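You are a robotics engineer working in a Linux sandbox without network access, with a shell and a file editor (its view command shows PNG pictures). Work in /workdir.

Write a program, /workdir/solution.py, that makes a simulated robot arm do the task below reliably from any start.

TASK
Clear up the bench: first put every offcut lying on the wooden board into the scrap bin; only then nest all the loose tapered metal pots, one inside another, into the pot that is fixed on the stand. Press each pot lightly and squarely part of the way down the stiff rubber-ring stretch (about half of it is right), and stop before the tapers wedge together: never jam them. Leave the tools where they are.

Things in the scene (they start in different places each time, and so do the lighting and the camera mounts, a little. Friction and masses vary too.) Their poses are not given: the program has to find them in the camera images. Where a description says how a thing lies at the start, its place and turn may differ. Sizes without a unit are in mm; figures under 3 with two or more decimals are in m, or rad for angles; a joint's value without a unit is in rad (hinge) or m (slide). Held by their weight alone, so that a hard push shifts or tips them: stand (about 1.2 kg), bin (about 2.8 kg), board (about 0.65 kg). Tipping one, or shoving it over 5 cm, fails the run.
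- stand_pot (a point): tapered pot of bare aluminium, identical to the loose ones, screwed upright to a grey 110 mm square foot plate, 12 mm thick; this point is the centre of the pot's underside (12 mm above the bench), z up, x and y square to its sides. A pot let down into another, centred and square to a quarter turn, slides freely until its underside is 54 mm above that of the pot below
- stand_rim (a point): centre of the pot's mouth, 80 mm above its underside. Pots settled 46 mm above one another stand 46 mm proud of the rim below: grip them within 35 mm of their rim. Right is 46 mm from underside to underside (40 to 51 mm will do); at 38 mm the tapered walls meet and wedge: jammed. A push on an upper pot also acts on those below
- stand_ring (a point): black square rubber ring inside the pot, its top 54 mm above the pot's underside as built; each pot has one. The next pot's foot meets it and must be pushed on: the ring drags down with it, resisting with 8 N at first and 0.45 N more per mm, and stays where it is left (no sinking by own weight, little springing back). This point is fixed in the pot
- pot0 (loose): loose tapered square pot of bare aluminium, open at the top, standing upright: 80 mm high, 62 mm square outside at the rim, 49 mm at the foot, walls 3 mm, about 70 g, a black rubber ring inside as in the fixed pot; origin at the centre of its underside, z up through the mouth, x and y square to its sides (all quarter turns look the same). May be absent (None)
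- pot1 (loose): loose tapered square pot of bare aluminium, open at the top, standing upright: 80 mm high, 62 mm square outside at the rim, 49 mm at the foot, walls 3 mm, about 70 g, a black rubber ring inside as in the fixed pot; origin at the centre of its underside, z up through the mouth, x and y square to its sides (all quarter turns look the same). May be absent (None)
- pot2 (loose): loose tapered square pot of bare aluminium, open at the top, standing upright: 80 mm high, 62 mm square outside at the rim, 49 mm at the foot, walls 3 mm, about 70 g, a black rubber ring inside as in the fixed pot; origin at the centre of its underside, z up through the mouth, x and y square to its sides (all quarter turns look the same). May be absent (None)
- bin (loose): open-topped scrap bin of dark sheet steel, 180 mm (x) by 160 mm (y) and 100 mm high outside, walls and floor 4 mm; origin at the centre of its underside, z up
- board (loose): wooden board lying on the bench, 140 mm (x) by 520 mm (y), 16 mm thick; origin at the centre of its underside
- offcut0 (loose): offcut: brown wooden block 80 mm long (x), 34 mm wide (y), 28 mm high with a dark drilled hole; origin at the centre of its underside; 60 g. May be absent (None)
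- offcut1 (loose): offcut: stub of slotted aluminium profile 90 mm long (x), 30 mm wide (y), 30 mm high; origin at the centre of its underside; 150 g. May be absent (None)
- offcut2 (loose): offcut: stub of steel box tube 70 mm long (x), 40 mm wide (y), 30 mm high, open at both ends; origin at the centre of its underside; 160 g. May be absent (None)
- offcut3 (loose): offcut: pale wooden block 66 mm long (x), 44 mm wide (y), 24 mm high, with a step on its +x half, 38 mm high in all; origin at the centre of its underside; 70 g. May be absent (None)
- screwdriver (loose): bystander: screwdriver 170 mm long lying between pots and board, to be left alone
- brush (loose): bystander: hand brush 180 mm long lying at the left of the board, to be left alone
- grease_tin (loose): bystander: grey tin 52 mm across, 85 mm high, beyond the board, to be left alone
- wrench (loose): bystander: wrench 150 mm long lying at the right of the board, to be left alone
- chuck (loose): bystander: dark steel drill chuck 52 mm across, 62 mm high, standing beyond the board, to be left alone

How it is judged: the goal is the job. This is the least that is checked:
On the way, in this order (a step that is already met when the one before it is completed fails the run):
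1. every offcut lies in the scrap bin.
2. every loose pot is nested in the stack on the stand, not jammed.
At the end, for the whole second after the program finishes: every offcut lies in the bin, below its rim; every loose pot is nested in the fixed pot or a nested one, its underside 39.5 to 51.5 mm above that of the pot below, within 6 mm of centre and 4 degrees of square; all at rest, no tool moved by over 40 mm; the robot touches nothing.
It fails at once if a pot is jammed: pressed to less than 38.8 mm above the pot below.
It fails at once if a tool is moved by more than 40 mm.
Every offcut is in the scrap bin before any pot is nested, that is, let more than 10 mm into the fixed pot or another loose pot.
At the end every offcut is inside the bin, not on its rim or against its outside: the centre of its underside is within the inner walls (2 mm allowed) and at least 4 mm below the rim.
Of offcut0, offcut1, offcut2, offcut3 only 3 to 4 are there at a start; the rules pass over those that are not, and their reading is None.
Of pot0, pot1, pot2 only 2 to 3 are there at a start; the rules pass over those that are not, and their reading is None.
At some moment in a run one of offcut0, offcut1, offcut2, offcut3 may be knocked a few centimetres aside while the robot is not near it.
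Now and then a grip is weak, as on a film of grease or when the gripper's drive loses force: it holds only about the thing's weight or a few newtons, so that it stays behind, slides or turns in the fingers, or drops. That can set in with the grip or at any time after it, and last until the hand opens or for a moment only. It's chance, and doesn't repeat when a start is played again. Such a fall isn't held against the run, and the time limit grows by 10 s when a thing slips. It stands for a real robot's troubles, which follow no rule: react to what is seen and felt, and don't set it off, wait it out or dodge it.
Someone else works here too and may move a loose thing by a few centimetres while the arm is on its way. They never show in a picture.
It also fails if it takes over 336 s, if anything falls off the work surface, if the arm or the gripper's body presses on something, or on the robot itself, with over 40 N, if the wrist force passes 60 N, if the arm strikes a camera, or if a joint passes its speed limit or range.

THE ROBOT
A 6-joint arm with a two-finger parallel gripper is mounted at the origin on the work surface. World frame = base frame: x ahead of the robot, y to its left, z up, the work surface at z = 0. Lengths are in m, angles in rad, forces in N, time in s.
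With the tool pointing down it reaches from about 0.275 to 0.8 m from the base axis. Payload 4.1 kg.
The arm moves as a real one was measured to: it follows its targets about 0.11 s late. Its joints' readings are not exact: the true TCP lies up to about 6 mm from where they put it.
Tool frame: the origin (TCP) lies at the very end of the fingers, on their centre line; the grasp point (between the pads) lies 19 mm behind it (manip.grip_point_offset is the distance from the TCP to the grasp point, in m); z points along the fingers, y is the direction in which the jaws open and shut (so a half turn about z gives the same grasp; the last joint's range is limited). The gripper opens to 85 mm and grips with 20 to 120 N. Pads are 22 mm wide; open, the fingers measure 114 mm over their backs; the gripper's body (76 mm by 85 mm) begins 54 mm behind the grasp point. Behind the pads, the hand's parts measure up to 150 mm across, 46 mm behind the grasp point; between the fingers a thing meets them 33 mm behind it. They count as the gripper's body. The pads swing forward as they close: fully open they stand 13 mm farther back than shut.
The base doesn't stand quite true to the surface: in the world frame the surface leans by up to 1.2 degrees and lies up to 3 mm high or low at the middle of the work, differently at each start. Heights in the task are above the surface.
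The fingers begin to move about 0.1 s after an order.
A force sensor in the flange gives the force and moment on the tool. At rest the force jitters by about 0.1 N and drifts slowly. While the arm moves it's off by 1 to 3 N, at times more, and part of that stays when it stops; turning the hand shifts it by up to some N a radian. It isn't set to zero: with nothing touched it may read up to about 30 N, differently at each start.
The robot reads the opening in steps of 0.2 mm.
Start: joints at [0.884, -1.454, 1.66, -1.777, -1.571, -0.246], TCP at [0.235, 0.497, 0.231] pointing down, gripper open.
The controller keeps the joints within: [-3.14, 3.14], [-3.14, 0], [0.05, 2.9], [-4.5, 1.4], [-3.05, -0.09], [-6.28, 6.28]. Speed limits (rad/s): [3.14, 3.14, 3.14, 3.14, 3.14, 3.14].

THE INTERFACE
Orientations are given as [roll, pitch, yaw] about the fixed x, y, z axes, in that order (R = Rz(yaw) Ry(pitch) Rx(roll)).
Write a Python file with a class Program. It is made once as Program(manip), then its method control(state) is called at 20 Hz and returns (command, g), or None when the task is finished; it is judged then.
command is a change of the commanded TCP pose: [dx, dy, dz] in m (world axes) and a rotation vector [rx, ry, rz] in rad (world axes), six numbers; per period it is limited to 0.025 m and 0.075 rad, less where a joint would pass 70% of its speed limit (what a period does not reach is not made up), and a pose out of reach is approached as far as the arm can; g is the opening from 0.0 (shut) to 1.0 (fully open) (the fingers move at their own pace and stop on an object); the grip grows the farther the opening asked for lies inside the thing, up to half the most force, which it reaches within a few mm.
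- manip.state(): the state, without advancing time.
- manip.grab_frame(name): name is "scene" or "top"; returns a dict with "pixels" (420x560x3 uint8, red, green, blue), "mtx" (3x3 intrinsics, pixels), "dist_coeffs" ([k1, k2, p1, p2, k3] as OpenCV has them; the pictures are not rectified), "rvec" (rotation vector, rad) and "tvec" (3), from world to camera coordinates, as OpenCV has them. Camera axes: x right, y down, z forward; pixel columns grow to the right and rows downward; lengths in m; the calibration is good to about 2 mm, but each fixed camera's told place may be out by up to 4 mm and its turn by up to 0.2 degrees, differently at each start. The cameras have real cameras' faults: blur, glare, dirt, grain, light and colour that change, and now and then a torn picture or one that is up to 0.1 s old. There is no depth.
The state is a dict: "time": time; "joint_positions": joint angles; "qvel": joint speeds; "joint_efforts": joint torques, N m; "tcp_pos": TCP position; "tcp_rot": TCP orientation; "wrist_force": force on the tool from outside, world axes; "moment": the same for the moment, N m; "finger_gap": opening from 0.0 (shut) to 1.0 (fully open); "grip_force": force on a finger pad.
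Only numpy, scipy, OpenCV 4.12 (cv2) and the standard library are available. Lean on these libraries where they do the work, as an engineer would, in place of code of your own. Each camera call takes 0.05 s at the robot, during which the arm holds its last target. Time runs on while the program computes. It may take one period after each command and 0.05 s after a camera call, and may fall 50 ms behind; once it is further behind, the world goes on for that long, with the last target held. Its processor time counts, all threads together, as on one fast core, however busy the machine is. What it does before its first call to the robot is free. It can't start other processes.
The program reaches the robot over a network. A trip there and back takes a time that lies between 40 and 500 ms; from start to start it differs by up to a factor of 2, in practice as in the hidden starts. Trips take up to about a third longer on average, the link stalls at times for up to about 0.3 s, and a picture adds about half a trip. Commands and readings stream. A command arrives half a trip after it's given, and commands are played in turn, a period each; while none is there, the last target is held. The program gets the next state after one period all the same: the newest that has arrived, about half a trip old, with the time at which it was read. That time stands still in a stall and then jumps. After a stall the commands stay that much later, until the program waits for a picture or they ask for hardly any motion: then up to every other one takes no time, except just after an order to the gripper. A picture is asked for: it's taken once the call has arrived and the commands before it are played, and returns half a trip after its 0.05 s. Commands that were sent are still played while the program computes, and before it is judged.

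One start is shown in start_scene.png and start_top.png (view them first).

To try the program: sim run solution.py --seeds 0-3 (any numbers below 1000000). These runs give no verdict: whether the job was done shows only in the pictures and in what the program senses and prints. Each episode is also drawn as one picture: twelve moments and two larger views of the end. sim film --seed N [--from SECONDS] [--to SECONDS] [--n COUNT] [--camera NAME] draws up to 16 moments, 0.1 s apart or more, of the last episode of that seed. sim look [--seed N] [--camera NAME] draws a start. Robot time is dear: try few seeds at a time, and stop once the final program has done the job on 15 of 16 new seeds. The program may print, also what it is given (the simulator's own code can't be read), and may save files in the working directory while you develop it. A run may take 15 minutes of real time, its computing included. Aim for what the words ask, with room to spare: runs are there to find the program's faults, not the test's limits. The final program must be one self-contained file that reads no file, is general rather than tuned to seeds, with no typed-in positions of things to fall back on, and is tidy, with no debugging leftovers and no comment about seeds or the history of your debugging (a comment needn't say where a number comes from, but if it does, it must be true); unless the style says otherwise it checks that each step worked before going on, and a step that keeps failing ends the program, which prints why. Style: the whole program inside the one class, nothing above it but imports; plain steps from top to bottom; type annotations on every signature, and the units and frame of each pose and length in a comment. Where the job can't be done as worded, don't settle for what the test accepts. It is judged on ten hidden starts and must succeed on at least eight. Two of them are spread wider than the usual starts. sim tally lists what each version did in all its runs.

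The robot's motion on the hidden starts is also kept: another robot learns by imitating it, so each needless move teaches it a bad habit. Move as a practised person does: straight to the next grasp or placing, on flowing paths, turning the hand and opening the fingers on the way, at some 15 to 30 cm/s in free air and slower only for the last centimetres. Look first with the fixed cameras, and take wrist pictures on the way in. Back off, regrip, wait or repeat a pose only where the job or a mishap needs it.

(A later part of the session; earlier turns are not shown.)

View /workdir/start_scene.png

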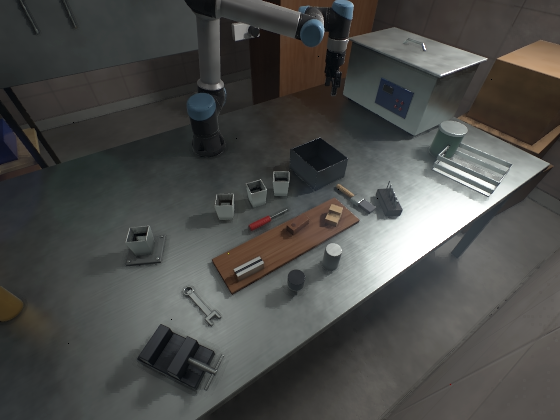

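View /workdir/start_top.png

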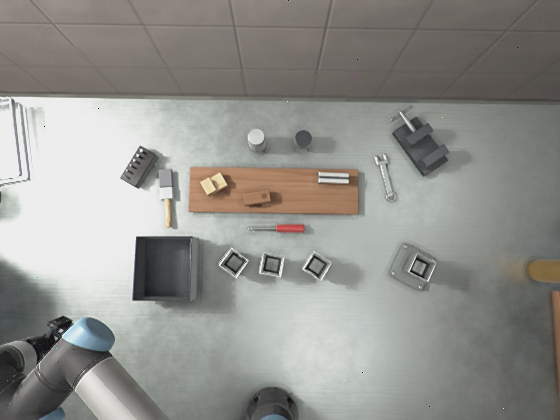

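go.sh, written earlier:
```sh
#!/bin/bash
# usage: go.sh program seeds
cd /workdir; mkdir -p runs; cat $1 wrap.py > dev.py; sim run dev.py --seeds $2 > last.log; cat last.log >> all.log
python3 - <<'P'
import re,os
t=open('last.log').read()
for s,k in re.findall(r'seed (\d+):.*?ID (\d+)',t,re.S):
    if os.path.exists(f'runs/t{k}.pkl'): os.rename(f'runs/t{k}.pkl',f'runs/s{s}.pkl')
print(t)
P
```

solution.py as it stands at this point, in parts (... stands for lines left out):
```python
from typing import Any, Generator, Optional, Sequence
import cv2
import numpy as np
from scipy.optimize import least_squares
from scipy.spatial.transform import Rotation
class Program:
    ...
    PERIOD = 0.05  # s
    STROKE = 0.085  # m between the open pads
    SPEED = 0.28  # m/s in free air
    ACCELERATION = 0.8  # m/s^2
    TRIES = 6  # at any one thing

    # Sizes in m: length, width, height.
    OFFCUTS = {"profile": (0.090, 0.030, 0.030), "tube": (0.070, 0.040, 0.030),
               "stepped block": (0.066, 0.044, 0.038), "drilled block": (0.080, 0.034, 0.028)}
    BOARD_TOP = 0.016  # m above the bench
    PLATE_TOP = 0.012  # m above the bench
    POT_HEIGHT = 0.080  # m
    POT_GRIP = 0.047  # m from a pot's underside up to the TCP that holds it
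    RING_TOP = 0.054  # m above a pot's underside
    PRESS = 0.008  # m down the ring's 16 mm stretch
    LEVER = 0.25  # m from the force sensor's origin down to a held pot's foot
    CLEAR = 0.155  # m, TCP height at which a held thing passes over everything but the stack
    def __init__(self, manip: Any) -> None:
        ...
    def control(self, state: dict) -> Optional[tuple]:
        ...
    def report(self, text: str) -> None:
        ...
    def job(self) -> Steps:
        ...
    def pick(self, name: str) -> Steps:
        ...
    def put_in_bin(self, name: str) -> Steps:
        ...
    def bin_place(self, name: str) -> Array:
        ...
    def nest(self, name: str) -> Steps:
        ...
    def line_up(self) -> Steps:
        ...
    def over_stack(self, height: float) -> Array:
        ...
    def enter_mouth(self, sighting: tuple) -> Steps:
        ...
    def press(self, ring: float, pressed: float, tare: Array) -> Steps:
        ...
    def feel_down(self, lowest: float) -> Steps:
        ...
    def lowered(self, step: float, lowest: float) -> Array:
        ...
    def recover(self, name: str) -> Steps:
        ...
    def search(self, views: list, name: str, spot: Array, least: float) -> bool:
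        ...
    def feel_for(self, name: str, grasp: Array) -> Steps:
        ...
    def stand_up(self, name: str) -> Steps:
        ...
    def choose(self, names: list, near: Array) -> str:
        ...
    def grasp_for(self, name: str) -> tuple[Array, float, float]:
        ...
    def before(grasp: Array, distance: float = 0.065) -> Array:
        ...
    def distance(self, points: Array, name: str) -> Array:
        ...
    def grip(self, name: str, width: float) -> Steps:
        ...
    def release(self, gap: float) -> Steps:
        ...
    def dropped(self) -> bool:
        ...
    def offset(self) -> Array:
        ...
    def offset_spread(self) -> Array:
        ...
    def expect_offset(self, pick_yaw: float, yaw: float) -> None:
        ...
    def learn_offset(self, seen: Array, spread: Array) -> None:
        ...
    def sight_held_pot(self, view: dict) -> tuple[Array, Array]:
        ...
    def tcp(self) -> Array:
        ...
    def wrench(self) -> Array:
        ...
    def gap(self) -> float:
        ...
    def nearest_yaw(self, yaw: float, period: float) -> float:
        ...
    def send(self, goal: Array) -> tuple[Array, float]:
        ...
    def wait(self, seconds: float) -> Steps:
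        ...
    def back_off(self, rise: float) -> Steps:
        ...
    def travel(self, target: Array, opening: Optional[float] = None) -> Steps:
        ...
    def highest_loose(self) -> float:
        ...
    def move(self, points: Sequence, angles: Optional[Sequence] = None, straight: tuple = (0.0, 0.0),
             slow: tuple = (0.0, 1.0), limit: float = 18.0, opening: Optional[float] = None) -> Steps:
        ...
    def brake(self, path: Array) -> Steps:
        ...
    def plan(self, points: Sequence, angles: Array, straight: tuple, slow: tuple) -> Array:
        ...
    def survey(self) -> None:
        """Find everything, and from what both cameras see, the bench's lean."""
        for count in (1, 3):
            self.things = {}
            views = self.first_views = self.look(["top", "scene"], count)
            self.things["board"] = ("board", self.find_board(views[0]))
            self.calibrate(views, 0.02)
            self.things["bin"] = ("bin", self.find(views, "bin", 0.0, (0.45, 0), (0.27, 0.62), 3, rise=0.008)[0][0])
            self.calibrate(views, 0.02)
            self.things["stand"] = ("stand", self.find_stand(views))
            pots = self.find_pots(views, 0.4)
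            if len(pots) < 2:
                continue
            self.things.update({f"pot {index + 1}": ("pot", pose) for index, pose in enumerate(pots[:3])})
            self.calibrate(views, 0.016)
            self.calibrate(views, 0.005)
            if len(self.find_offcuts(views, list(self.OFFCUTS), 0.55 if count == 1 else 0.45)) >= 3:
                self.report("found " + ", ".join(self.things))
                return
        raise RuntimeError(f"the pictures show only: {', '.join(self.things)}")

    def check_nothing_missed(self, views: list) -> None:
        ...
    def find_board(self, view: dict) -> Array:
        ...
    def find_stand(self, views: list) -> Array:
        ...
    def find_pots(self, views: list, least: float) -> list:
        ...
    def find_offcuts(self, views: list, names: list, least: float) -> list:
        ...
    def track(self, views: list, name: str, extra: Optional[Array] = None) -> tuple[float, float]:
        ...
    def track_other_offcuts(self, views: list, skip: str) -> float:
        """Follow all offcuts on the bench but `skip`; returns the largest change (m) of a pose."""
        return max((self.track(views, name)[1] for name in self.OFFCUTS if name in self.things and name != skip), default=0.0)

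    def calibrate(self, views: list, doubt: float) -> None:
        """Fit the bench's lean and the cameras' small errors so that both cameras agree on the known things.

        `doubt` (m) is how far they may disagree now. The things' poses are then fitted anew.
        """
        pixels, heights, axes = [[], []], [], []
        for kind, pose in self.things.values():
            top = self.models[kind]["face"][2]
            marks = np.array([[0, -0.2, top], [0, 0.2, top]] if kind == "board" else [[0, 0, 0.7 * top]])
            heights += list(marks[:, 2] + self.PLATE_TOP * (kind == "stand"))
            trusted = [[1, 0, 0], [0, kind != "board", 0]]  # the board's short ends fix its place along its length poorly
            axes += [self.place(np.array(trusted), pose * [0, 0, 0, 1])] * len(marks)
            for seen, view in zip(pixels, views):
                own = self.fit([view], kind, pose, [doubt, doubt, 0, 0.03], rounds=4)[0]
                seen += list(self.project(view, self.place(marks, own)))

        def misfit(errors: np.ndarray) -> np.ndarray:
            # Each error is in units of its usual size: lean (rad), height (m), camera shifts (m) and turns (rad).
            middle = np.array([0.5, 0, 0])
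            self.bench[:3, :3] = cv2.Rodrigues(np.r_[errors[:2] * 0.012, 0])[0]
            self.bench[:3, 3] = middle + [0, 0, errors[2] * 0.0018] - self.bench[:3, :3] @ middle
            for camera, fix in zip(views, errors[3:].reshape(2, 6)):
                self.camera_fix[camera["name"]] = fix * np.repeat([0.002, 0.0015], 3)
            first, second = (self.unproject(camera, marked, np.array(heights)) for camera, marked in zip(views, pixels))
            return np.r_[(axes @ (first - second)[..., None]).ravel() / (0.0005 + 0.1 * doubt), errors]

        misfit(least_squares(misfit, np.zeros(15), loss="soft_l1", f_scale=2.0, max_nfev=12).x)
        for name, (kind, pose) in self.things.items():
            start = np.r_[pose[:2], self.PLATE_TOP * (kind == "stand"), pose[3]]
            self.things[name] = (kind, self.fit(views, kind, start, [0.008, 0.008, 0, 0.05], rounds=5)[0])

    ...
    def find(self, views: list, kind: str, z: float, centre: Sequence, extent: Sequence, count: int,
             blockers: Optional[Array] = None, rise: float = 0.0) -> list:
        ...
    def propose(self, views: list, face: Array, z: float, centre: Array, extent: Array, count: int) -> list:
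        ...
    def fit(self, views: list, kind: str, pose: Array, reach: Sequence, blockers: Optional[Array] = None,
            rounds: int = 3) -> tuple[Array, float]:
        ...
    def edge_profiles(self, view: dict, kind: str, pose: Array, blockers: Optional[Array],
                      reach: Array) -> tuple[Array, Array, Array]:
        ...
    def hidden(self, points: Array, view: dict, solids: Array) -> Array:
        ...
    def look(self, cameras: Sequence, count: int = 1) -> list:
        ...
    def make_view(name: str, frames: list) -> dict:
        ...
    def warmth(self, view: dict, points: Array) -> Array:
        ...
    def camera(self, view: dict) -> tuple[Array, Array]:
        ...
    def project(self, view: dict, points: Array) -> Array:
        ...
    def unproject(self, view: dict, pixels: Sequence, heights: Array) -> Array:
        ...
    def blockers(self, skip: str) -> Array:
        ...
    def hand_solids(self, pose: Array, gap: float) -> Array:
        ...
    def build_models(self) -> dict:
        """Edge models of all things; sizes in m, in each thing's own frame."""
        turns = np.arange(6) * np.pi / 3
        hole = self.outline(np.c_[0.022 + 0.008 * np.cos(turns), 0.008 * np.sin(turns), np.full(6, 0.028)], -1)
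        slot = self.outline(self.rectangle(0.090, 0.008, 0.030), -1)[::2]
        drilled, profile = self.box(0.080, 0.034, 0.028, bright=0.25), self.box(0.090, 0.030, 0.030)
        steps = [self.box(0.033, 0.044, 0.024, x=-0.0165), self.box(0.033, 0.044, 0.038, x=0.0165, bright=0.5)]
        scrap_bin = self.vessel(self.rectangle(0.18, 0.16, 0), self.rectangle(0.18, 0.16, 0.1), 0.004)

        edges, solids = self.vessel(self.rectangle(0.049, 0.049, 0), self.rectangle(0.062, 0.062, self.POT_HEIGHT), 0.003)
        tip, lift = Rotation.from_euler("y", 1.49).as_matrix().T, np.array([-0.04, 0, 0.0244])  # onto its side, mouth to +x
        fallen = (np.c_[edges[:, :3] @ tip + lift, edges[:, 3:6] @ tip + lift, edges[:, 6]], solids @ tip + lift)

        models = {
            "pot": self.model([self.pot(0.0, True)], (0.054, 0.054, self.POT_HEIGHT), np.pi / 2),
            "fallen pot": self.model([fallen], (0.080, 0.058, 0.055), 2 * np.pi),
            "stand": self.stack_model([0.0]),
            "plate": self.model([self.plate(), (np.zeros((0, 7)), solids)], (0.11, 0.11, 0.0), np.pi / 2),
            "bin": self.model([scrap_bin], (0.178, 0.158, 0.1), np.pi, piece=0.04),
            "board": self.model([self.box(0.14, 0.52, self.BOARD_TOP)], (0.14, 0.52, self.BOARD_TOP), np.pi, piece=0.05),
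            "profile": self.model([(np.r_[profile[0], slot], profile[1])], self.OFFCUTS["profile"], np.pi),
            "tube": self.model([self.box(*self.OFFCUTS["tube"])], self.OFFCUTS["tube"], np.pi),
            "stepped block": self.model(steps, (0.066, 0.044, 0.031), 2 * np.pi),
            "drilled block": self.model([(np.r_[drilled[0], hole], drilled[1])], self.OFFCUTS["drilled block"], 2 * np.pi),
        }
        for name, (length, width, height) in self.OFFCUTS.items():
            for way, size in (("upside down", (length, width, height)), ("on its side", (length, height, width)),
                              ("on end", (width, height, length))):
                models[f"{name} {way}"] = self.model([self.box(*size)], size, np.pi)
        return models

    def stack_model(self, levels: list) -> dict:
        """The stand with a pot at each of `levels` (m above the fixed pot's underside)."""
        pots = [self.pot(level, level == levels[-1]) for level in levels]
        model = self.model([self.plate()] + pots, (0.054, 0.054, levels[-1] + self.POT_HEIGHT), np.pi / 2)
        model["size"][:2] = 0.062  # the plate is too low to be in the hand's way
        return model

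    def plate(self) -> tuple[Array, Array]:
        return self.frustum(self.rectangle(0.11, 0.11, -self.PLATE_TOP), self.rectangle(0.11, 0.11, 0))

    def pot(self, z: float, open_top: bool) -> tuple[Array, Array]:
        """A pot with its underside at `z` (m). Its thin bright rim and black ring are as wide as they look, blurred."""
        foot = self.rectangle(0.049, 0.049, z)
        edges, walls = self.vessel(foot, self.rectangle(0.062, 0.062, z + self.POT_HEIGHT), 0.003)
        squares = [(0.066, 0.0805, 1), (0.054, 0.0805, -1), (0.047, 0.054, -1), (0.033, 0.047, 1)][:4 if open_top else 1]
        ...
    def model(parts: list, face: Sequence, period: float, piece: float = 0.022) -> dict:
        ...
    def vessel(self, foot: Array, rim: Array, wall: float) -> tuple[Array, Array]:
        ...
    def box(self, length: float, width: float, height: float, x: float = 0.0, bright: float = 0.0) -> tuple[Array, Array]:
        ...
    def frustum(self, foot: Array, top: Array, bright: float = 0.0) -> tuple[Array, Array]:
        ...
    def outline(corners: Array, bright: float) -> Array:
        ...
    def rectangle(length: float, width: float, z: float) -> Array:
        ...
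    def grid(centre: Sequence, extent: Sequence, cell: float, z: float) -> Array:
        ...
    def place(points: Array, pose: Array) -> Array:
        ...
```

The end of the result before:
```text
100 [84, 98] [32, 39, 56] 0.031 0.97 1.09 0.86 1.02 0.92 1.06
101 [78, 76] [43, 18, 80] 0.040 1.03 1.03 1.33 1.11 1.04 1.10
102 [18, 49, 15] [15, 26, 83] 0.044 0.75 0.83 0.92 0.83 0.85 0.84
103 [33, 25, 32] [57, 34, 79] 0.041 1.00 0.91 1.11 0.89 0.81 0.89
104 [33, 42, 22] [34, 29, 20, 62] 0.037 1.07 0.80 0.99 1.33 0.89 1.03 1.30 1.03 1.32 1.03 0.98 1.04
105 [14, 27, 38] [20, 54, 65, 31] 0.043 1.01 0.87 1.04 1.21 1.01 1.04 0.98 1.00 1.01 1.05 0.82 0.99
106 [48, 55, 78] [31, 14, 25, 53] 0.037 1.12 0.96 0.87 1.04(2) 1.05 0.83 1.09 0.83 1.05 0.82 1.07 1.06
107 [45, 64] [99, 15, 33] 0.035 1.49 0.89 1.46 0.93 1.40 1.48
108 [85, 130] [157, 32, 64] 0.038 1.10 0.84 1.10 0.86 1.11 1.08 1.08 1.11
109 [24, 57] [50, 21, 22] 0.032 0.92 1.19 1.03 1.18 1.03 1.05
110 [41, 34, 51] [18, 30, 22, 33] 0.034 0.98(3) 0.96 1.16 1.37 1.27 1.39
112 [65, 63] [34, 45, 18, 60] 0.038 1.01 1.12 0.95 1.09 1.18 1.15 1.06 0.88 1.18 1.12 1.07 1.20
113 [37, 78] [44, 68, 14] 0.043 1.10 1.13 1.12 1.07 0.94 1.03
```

```bash
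cd /workdir && export OMP_NUM_THREADS=1 OPENBLAS_NUM_THREADS=1; ./go.sh solution.py 110-111 | grep -v "KF";  python3 ver.py 110 111 >/dev/null; cp pics/z.png pics/v.png; python3 pl.py 110 111
```

View /workdir/pics/v.png

View /workdir/pics/z.png

```text
seed 110: ran (71.76 s, 2.86 s of it while the program computed)
  peaks (forces smoothed over 0.04 s; joint_speed as a share of its limit): {'wrist_N': 12.24, 'joint_speed': 0.49}; upsets: ['offcut2 knocked at 48.9 s']
  printed:
    ID 04552300
      0.4 s  found board, bin, stand, pot 1, pot 2, pot 3, tube, profile, stepped block, drilled block
          track profile 0.98 [ 2.1 -0.4  0.   0.1]
     10.0 s  the stepped block is in the bin
     17.7 s  the drilled block is in the bin
     25.9 s  the profile is in the bin
     35.0 s  the tube is in the bin
          press 7.7 home by height 7.7 load [ 1.86 -0.46 11.73  0.14] yield [-0.6  0.7 -0.4]
     46.4 s  the pot 2 is nested, 7.7 mm down the ring
          press 7.7 home by height 7.7 load [-0.31 -0.29 11.18 -0.  ] yield [-0.6  0.4  0. ]
     57.2 s  the pot 1 is nested, 7.7 mm down the ring
          press 7.6 home by height 8.2 load [-4.000e-01  9.100e-01  1.078e+01  1.000e-02] yield [-0.5  0.1  0. ]
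     69.2 s  the pot 3 is nested, 7.6 mm down the ring
     69.8 s  done: 4 offcuts in the bin, 3 pots nested
seed 111: ran (76.71 s, 2.96 s of it while the program computed)
  peaks (forces smoothed over 0.04 s; joint_speed as a share of its limit): {'wrist_N': 12.57, 'joint_speed': 0.48}; upsets: ['offcut0 knocked at 12.9 s']
  printed:
    ID 03768559
      0.5 s  found board, bin, stand, pot 1, pot 2, pot 3, profile, tube, stepped block, drilled block
      7.2 s  the grip was lost
          track tube 1.17 [-0.9 -1.9  0.  -2.4]
     14.0 s  the tube is in the bin
          track profile 0.97 [-2.5 -3.2  0.   3.6]
     16.5 s  the drilled block has moved 46 mm
          track drilled block 0.90 [-10.4 -44.8   0.   -5.7]
     22.0 s  the stepped block is in the bin
     30.8 s  the profile is in the bin
     39.4 s  the drilled block is in the bin
          press 7.6 home by height 7.5 load [ 1.570e+00  1.030e+00  1.261e+01 -1.000e-02] yield [ 0.5  0.4 -0.9]
     50.6 s  the pot 3 is nested, 7.6 mm down the ring
          press 7.7 home by height 6.2 load [ 1.38  1.18 13.08 -0.09] yield [-0.5  0.1 -0.1]
     61.6 s  the pot 2 is nested, 7.7 mm down the ring
          press 7.6 home by height 6.2 load [-1.000e+00  8.500e-01  1.065e+01 -1.000e-02] yield [-0.2  0.   0. ]
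     74.2 s  the pot 1 is nested, 7.6 mm down the ring
     74.8 s  done: 4 offcuts in the bin, 3 pots nested
seed 110 drawn, picture: /workdir/pics/film_72_110.png
seed 111 drawn, picture: /workdir/pics/film_72_111.png
2 run

111 loss at 7.1 [ 0  0  1 47 60 60 60 63 30  9  8  7  6  5  3  0]
```

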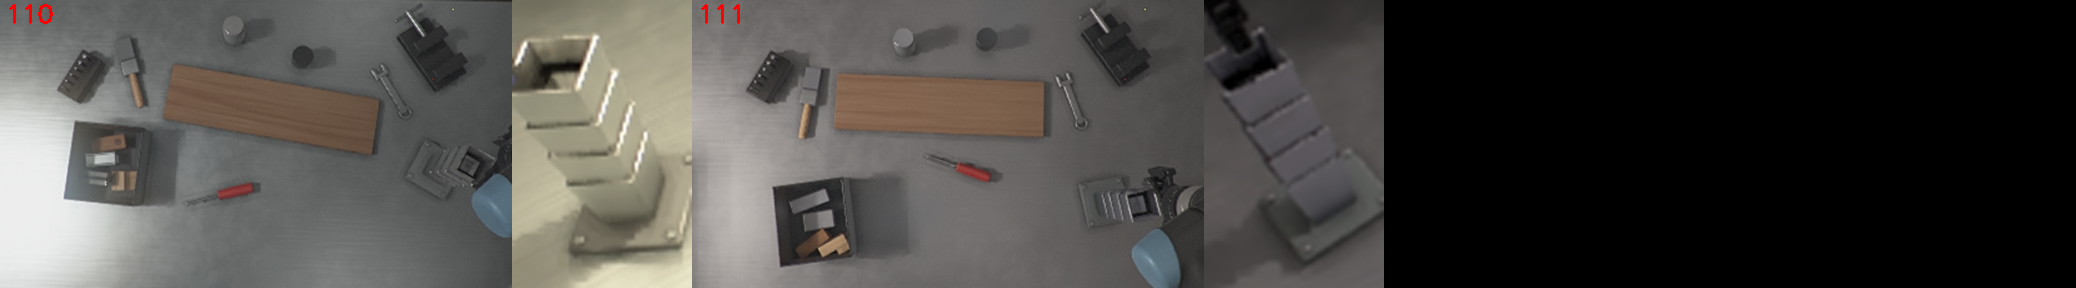

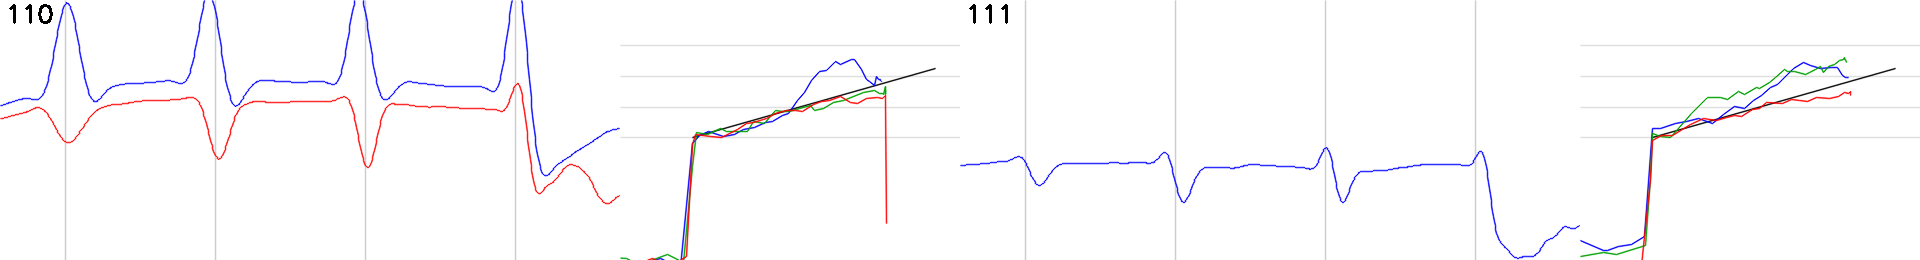

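```bash
cd /workdir && export OMP_NUM_THREADS=1 OPENBLAS_NUM_THREADS=1; python3 - <<'P'
s=open('solution.py').read()
def rep(a,b):
    global s
    assert s.count(a)==1,a
    s=s.replace(a,b)
rep('''"""Find everything, and from what both cameras see, the bench's lean."""''','''"""Find everything, the large things first: each one found brings the two cameras into better agreement."""''')
rep('''(0.11, 0.11, 0.0), np.pi / 2),''','''(0.11, 0.11, 0.0), np.pi / 2),  # under a pot''')
rep('''    def plate(self) -> tuple[Array, Array]:
''','''    def plate(self) -> tuple[Array, Array]:
        """The stand's foot plate, in the fixed pot's frame (m)."""
''')
rep('''        `doubt` (m) is how far they may disagree now. The things' poses are then fitted anew.''','''        `doubt` (m) is how far they may disagree now; the smaller it is, the more the sightings count.
        The things' poses are then fitted anew.''')
rep('''    BOARD_TOP =''','''    BOARD_TOP =''')
open('solution.py','w').write(s)
import ast
t=ast.parse(s)
print([type(n).__name__ for n in t.body])
fs=[n for n in ast.walk(t) if isinstance(n,ast.FunctionDef)]
print('unannotated',[f.name for f in fs if f.returns is None or any(a.annotation is None and a.arg!='self' for a in f.args.args)])
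print('unused',[f.name for f in fs if s.count(f.name)<2],'lambda' in s,'seed' in s.lower(),max(map(len,s.split('\n'))),s.count('\n'))
P
sed -n '/def pick/,/def nest/p;/def press/,/def feel_down/p;/def survey/,/def check_nothing/p' solution.py; md5sum solution.py; ./go.sh solution.py 200-205 | grep -v "KF\|track\|press"; python3 ver.py 200 201 202 203 204 205 >/dev/null; cp pics/z.png pics/v.png; python3 pl.py 200 201 202 203 204 205
```

View /workdir/pics/v.png

View /workdir/pics/z.png

```text
['ImportFrom', 'Import', 'Import', 'ImportFrom', 'ImportFrom', 'ClassDef']
unannotated []
unused ['__init__'] False False 131 1113
    def pick(self, name: str) -> Steps:
        """Go to a thing, make sure from just above that it is still there, and grip it."""
        self.tries[name] = self.tries.get(name, 0) + 1
        if self.tries[name] > self.TRIES:
            raise RuntimeError(f"{self.TRIES} tries at the {name} have failed")
        grasp, gap, _ = self.grasp_for(name)
        if not 0.26 < np.linalg.norm(grasp[:2]) < 0.82:
            raise RuntimeError(f"the {name} lies out of reach")
        if not (yield from self.travel(self.before(grasp), opening=gap)):
            return False
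        by_feel = name in self.refound
        self.refound.discard(name)
        if not by_feel:
            views = self.look(["scene"])
            score, shift = self.track(views, name)
            if score < (0.3 if self.tries[name] == 1 else 0.45):
                self.report(f"the {name} is not where it was")
                return False
            shift = max(shift, self.track_other_offcuts(views, name))
            grasp, self.opening, room = self.grasp_for(name)
            by_feel = room < (0.03 if shift > 0.012 else 0.005)  # a thing that has moved may have pushed another
            if np.linalg.norm((self.before(grasp) - self.goal) * [1, 1, 1, 0.03, 0]) > 0.006:
                yield from self.move([self.before(grasp)[:3]], grasp[3:])
        if by_feel:
            arrived = yield from self.feel_for(name, grasp)
        else:
            arrived = yield from self.move([self.before(grasp, 0.05)[:3], grasp[:3]], grasp[3:], slow=(0.03, 0.06), limit=9)
        self.picked_at = self.goal.copy()
        return arrived and (yield from self.grip(name, self.models[self.things[name][0]]["face"][1]))

    def put_in_bin(self, name: str) -> Steps:
        """Carry the held offcut over the bin, see where the bin now stands, lower it in and let go."""
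        place = self.bin_place(name)
        if not (yield from self.travel(np.r_[place[:2], 0.135, place[3:]])):
            return False
        last = sum(other in self.things for other in self.OFFCUTS) == 1
        views = self.look(["top", "scene"] if last else ["scene"])
        if self.track(views, "bin")[1] > 0.006:
            place = self.bin_place(name)
            yield from self.move([np.r_[place[:2], self.goal[2]]], place[3:])
        self.track_other_offcuts(views, name)
        if last:
            self.check_nothing_missed(views)
        yield from self.move([place[:3]], slow=(0.02, 0.08), limit=8)
        if self.dropped():
            return False
        yield from self.release(self.held + 0.014)
        del self.things[name]
        self.binned.append(name)
        self.report(f"the {name} is in the bin")
        return True

    def bin_place(self, name: str) -> Array:
        """Hand pose for letting an offcut go in the bin: two rows side by side, the second layer a little higher."""
        pose = self.things["bin"][1]
        yaw = self.nearest_yaw(pose[3] + np.pi / 2, np.pi)
        count = len(self.binned)
        along, across = (0.014, -0.014, -0.014, 0.014)[count % 4], (0.023, -0.023)[count % 2]
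        turn = np.array([0, 0, 0, yaw - self.picked_at[3] - pose[3]])
        aside = self.place(self.things[name][1][:3] - self.picked_at[:3], turn)[1]  # m from the TCP to its middle, bin's y
        spot = np.array([across, np.clip(along - aside, -0.025, 0.025), 0.065 if count < 2 else 0.092])
        return np.r_[self.place(spot, pose), yaw, 0]

    def nest(self, name: str) -> Steps:
    def press(self, ring: float, pressed: float, tare: Array) -> Steps:
        """Slide the pot down to the ring and push it on, yielding to the walls so that it centres.

        `ring` is the TCP height (m) at which the foot should meet the ring as built, `pressed` how far (m)
        the ring has been pushed so far. Only travel made against the ring's force counts, so a pot that
        slides in the fingers adds nothing. Returns the new `pressed` and the outcome: "home", "short",
        or "caught" if the pot is stuck well above the ring.
        """
        give = 0.0011  # m the arm yields under the ring's force
        floor = ring - self.PRESS - 0.003  # m, lowest TCP height: 5 mm short of wedging
        last_z, pushing, idle = self.tcp()[2], False, 0
        while True:
            load, z = self.wrench() - tare, self.tcp()[2]
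            push = load[2] - 0.3 * np.hypot(load[0], load[1])  # N, less the walls' friction
            if pushing and push > 5.5:
                pressed += last_z - z
            last_z, pushing = z, push > 5.5
            stuck = load[2] > 15.5 or idle > 15 or (pushing and z > ring + 0.016)
            if pressed > self.PRESS - 0.0004 or z < floor or stuck or self.dropped():
                break
            if pushing:  # force beyond the ring's own is rubbing, which would sink the pots below: let it ease first
                rubbing = load[2] - (8 + 450 * pressed)
                step, lead = 0.0004 * np.clip((2.5 - rubbing) / 1.5, 0.2, 1), 0.004
            else:
                step, lead = (0.0012, 0.0065) if self.goal[2] > ring + 0.002 else (0.0006, 0.0045)
            goal = self.lowered(step, max(floor - give, z - lead, z - (self.PRESS - pressed) - give))
            idle = idle + 1 if self.goal[2] - goal[2] < 1e-5 else 0
            side = np.array([-load[4] / self.LEVER, load[3] / self.LEVER, load[5]])  # N, N, N m; moments jitter least
            slack = np.array([0.4, 0.4, 0.03]) + np.array([0.06, 0.06, 0.001]) * max(load[2], 0)
            most = np.array([0.00025, 0.00025, 0.003])  # m, m, rad a period
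            goal[[0, 1, 3]] += np.clip((side - np.clip(side, -slack, slack)) * [4e-5, 4e-5, 0.02], -most, most)
            yield self.send(goal)
        if stuck:
            yield from self.back_off(0.0)
        if pressed > 0.0055 and push > 8:
            return pressed, "home"
        return pressed, "caught" if stuck and z > ring + 0.005 else "short"

    def feel_down(self, lowest: float) -> Steps:
    def survey(self) -> None:
        """Find everything, the large things first: each one found brings the two cameras into better agreement."""
        for count in (1, 3):
            self.things = {}
            views = self.first_views = self.look(["top", "scene"], count)
            self.things["board"] = ("board", self.find_board(views[0]))
            self.calibrate(views, 0.02)
            self.things["bin"] = ("bin", self.find(views, "bin", 0.0, (0.45, 0), (0.27, 0.62), 3, rise=0.008)[0][0])
            self.calibrate(views, 0.02)
            self.things["stand"] = ("stand", self.find_stand(views))
            pots = self.find_pots(views, 0.4)
            if len(pots) < 2:
                continue
            self.things.update({f"pot {index + 1}": ("pot", pose) for index, pose in enumerate(pots[:3])})
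            self.calibrate(views, 0.016)
            self.calibrate(views, 0.005)
            if len(self.find_offcuts(views, list(self.OFFCUTS), 0.55 if count == 1 else 0.45)) >= 3:
                self.report("found " + ", ".join(self.things))
                return
        raise RuntimeError(f"the pictures show only: {', '.join(self.things)}")

    def check_nothing_missed(self, views: list) -> None:
85959383266c00dd92660522a8da47d9  solution.py
seed 200: ran (70.34 s, 2.57 s of it while the program computed)
  peaks (forces smoothed over 0.04 s; joint_speed as a share of its limit): {'wrist_N': 12.74, 'joint_speed': 0.53}
  printed:
    ID 03945232
      0.4 s  found board, bin, stand, pot 1, pot 2, pot 3, tube, stepped block, profile, drilled block
      9.4 s  the stepped block is in the bin
     17.1 s  the drilled block is in the bin
     25.6 s  the tube is in the bin
     35.0 s  the profile is in the bin
     45.7 s  the pot 3 is nested, 7.7 mm down the ring
     56.4 s  the pot 2 is nested, 7.7 mm down the ring
     67.9 s  the pot 1 is nested, 7.8 mm down the ring
     68.5 s  done: 4 offcuts in the bin, 3 pots nested
seed 201: ran (77.42 s, 2.75 s of it while the program computed)
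  peaks (forces smoothed over 0.04 s; joint_speed as a share of its limit): {'wrist_N': 12.83, 'joint_speed': 0.42}; upsets: ['offcut2 knocked at 10.8 s']
  printed:
    ID 00750414
      0.3 s  found board, bin, stand, pot 1, pot 2, pot 3, tube, profile, drilled block, stepped block
     10.1 s  the stepped block is in the bin
     12.9 s  the tube has moved 42 mm
     22.6 s  the tube is in the bin
     31.2 s  the drilled block is in the bin
     40.6 s  the profile is in the bin
     52.0 s  the pot 3 is nested, 7.7 mm down the ring
     62.9 s  the pot 1 is nested, 7.8 mm down the ring
     75.0 s  the pot 2 is nested, 7.6 mm down the ring
     75.6 s  done: 4 offcuts in the bin, 3 pots nested
seed 202: ran (64.29 s, 2.72 s of it while the program computed)
  peaks (forces smoothed over 0.04 s; joint_speed as a share of its limit): {'wrist_N': 12.03, 'joint_speed': 0.39}; upsets: ['offcut0 knocked at 33.7 s']
  printed:
    ID 03959907
      0.5 s  found board, bin, stand, pot 1, pot 2, profile, tube, stepped block, drilled block
     10.4 s  the drilled block is in the bin
     18.5 s  the stepped block is in the bin
     27.3 s  the tube is in the bin
     37.5 s  the profile is in the bin
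     49.1 s  the pot 2 is nested, 7.6 mm down the ring
     61.7 s  the pot 1 is nested, 8.1 mm down the ring
     62.3 s  done: 4 offcuts in the bin, 2 pots nested
seed 203: ran (76.59 s, 2.99 s of it while the program computed)
  peaks (forces smoothed over 0.04 s; joint_speed as a share of its limit): {'wrist_N': 13.65, 'joint_speed': 0.39}; upsets: ['bin was moved 23 mm at 8.9 s', 'offcut3 knocked at 21.0 s']
  printed:
    ID 03874763
      0.4 s  found board, bin, stand, pot 1, pot 2, pot 3, tube, stepped block, profile, drilled block
      9.5 s  the bin has moved 24 mm
     11.2 s  the drilled block is in the bin
     16.3 s  the grip was lost
     22.6 s  the stepped block has moved 42 mm
     23.8 s  the tube is in the bin
     32.2 s  the stepped block is in the bin
     41.8 s  the profile is in the bin
     52.8 s  the pot 3 is nested, 7.7 mm down the ring
     62.8 s  the pot 2 is nested, 7.8 mm down the ring
     74.2 s  the pot 1 is nested, 7.8 mm down the ring
     74.8 s  done: 4 offcuts in the bin, 3 pots nested
seed 204: ran (58.82 s, 2.62 s of it while the program computed)
  peaks (forces smoothed over 0.04 s; joint_speed as a share of its limit): {'wrist_N': 14.68, 'joint_speed': 0.33}; upsets: ['offcut0 knocked at 26.4 s']
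  printed:
    ID 01263263
      0.4 s  found board, bin, stand, pot 1, pot 2, tube, stepped block, profile, drilled block
      9.1 s  the drilled block is in the bin
     16.8 s  the tube is in the bin
     25.3 s  the stepped block is in the bin
     34.3 s  the profile is in the bin
     45.2 s  the pot 1 is nested, 7.8 mm down the ring
     56.4 s  the pot 2 is nested, 7.8 mm down the ring
     57.0 s  done: 4 offcuts in the bin, 2 pots nested
seed 205: ran (74.13 s, 2.62 s of it while the program computed)
  peaks (forces smoothed over 0.04 s; joint_speed as a share of its limit): {'wrist_N': 11.26, 'joint_speed': 0.47}; upsets: ['bin was moved 21 mm at 2.8 s', 'offcut0 knocked at 13.5 s']
  printed:
    ID 03627465
      0.4 s  found board, bin, stand, pot 1, pot 2, pot 3, tube, stepped block, profile, drilled block
      8.9 s  the bin has moved 20 mm
     10.3 s  the stepped block is in the bin
     17.4 s  the drilled block has moved 47 mm
     18.6 s  the profile is in the bin
     27.6 s  the tube is in the bin
     37.4 s  the drilled block is in the bin
     48.1 s  the pot 3 is nested, 7.9 mm down the ring
     59.8 s  the pot 2 is nested, 7.6 mm down the ring
     71.7 s  the pot 1 is nested, 7.8 mm down the ring
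     72.3 s  done: 4 offcuts in the bin, 3 pots nested
seed 200 drawn, picture: /workdir/pics/film_78_200.png
seed 201 drawn, picture: /workdir/pics/film_78_201.png
seed 202 drawn, picture: /workdir/pics/film_78_202.png
seed 203 drawn, picture: /workdir/pics/film_78_203.png
seed 204 drawn, picture: /workdir/pics/film_78_204.png
seed 205 drawn, picture: /workdir/pics/film_78_205.png
6 run

203 loss at 16.2 [ 0  1 49 61 61 61 61 26 13 12 11 10  8  7  8  0]
```

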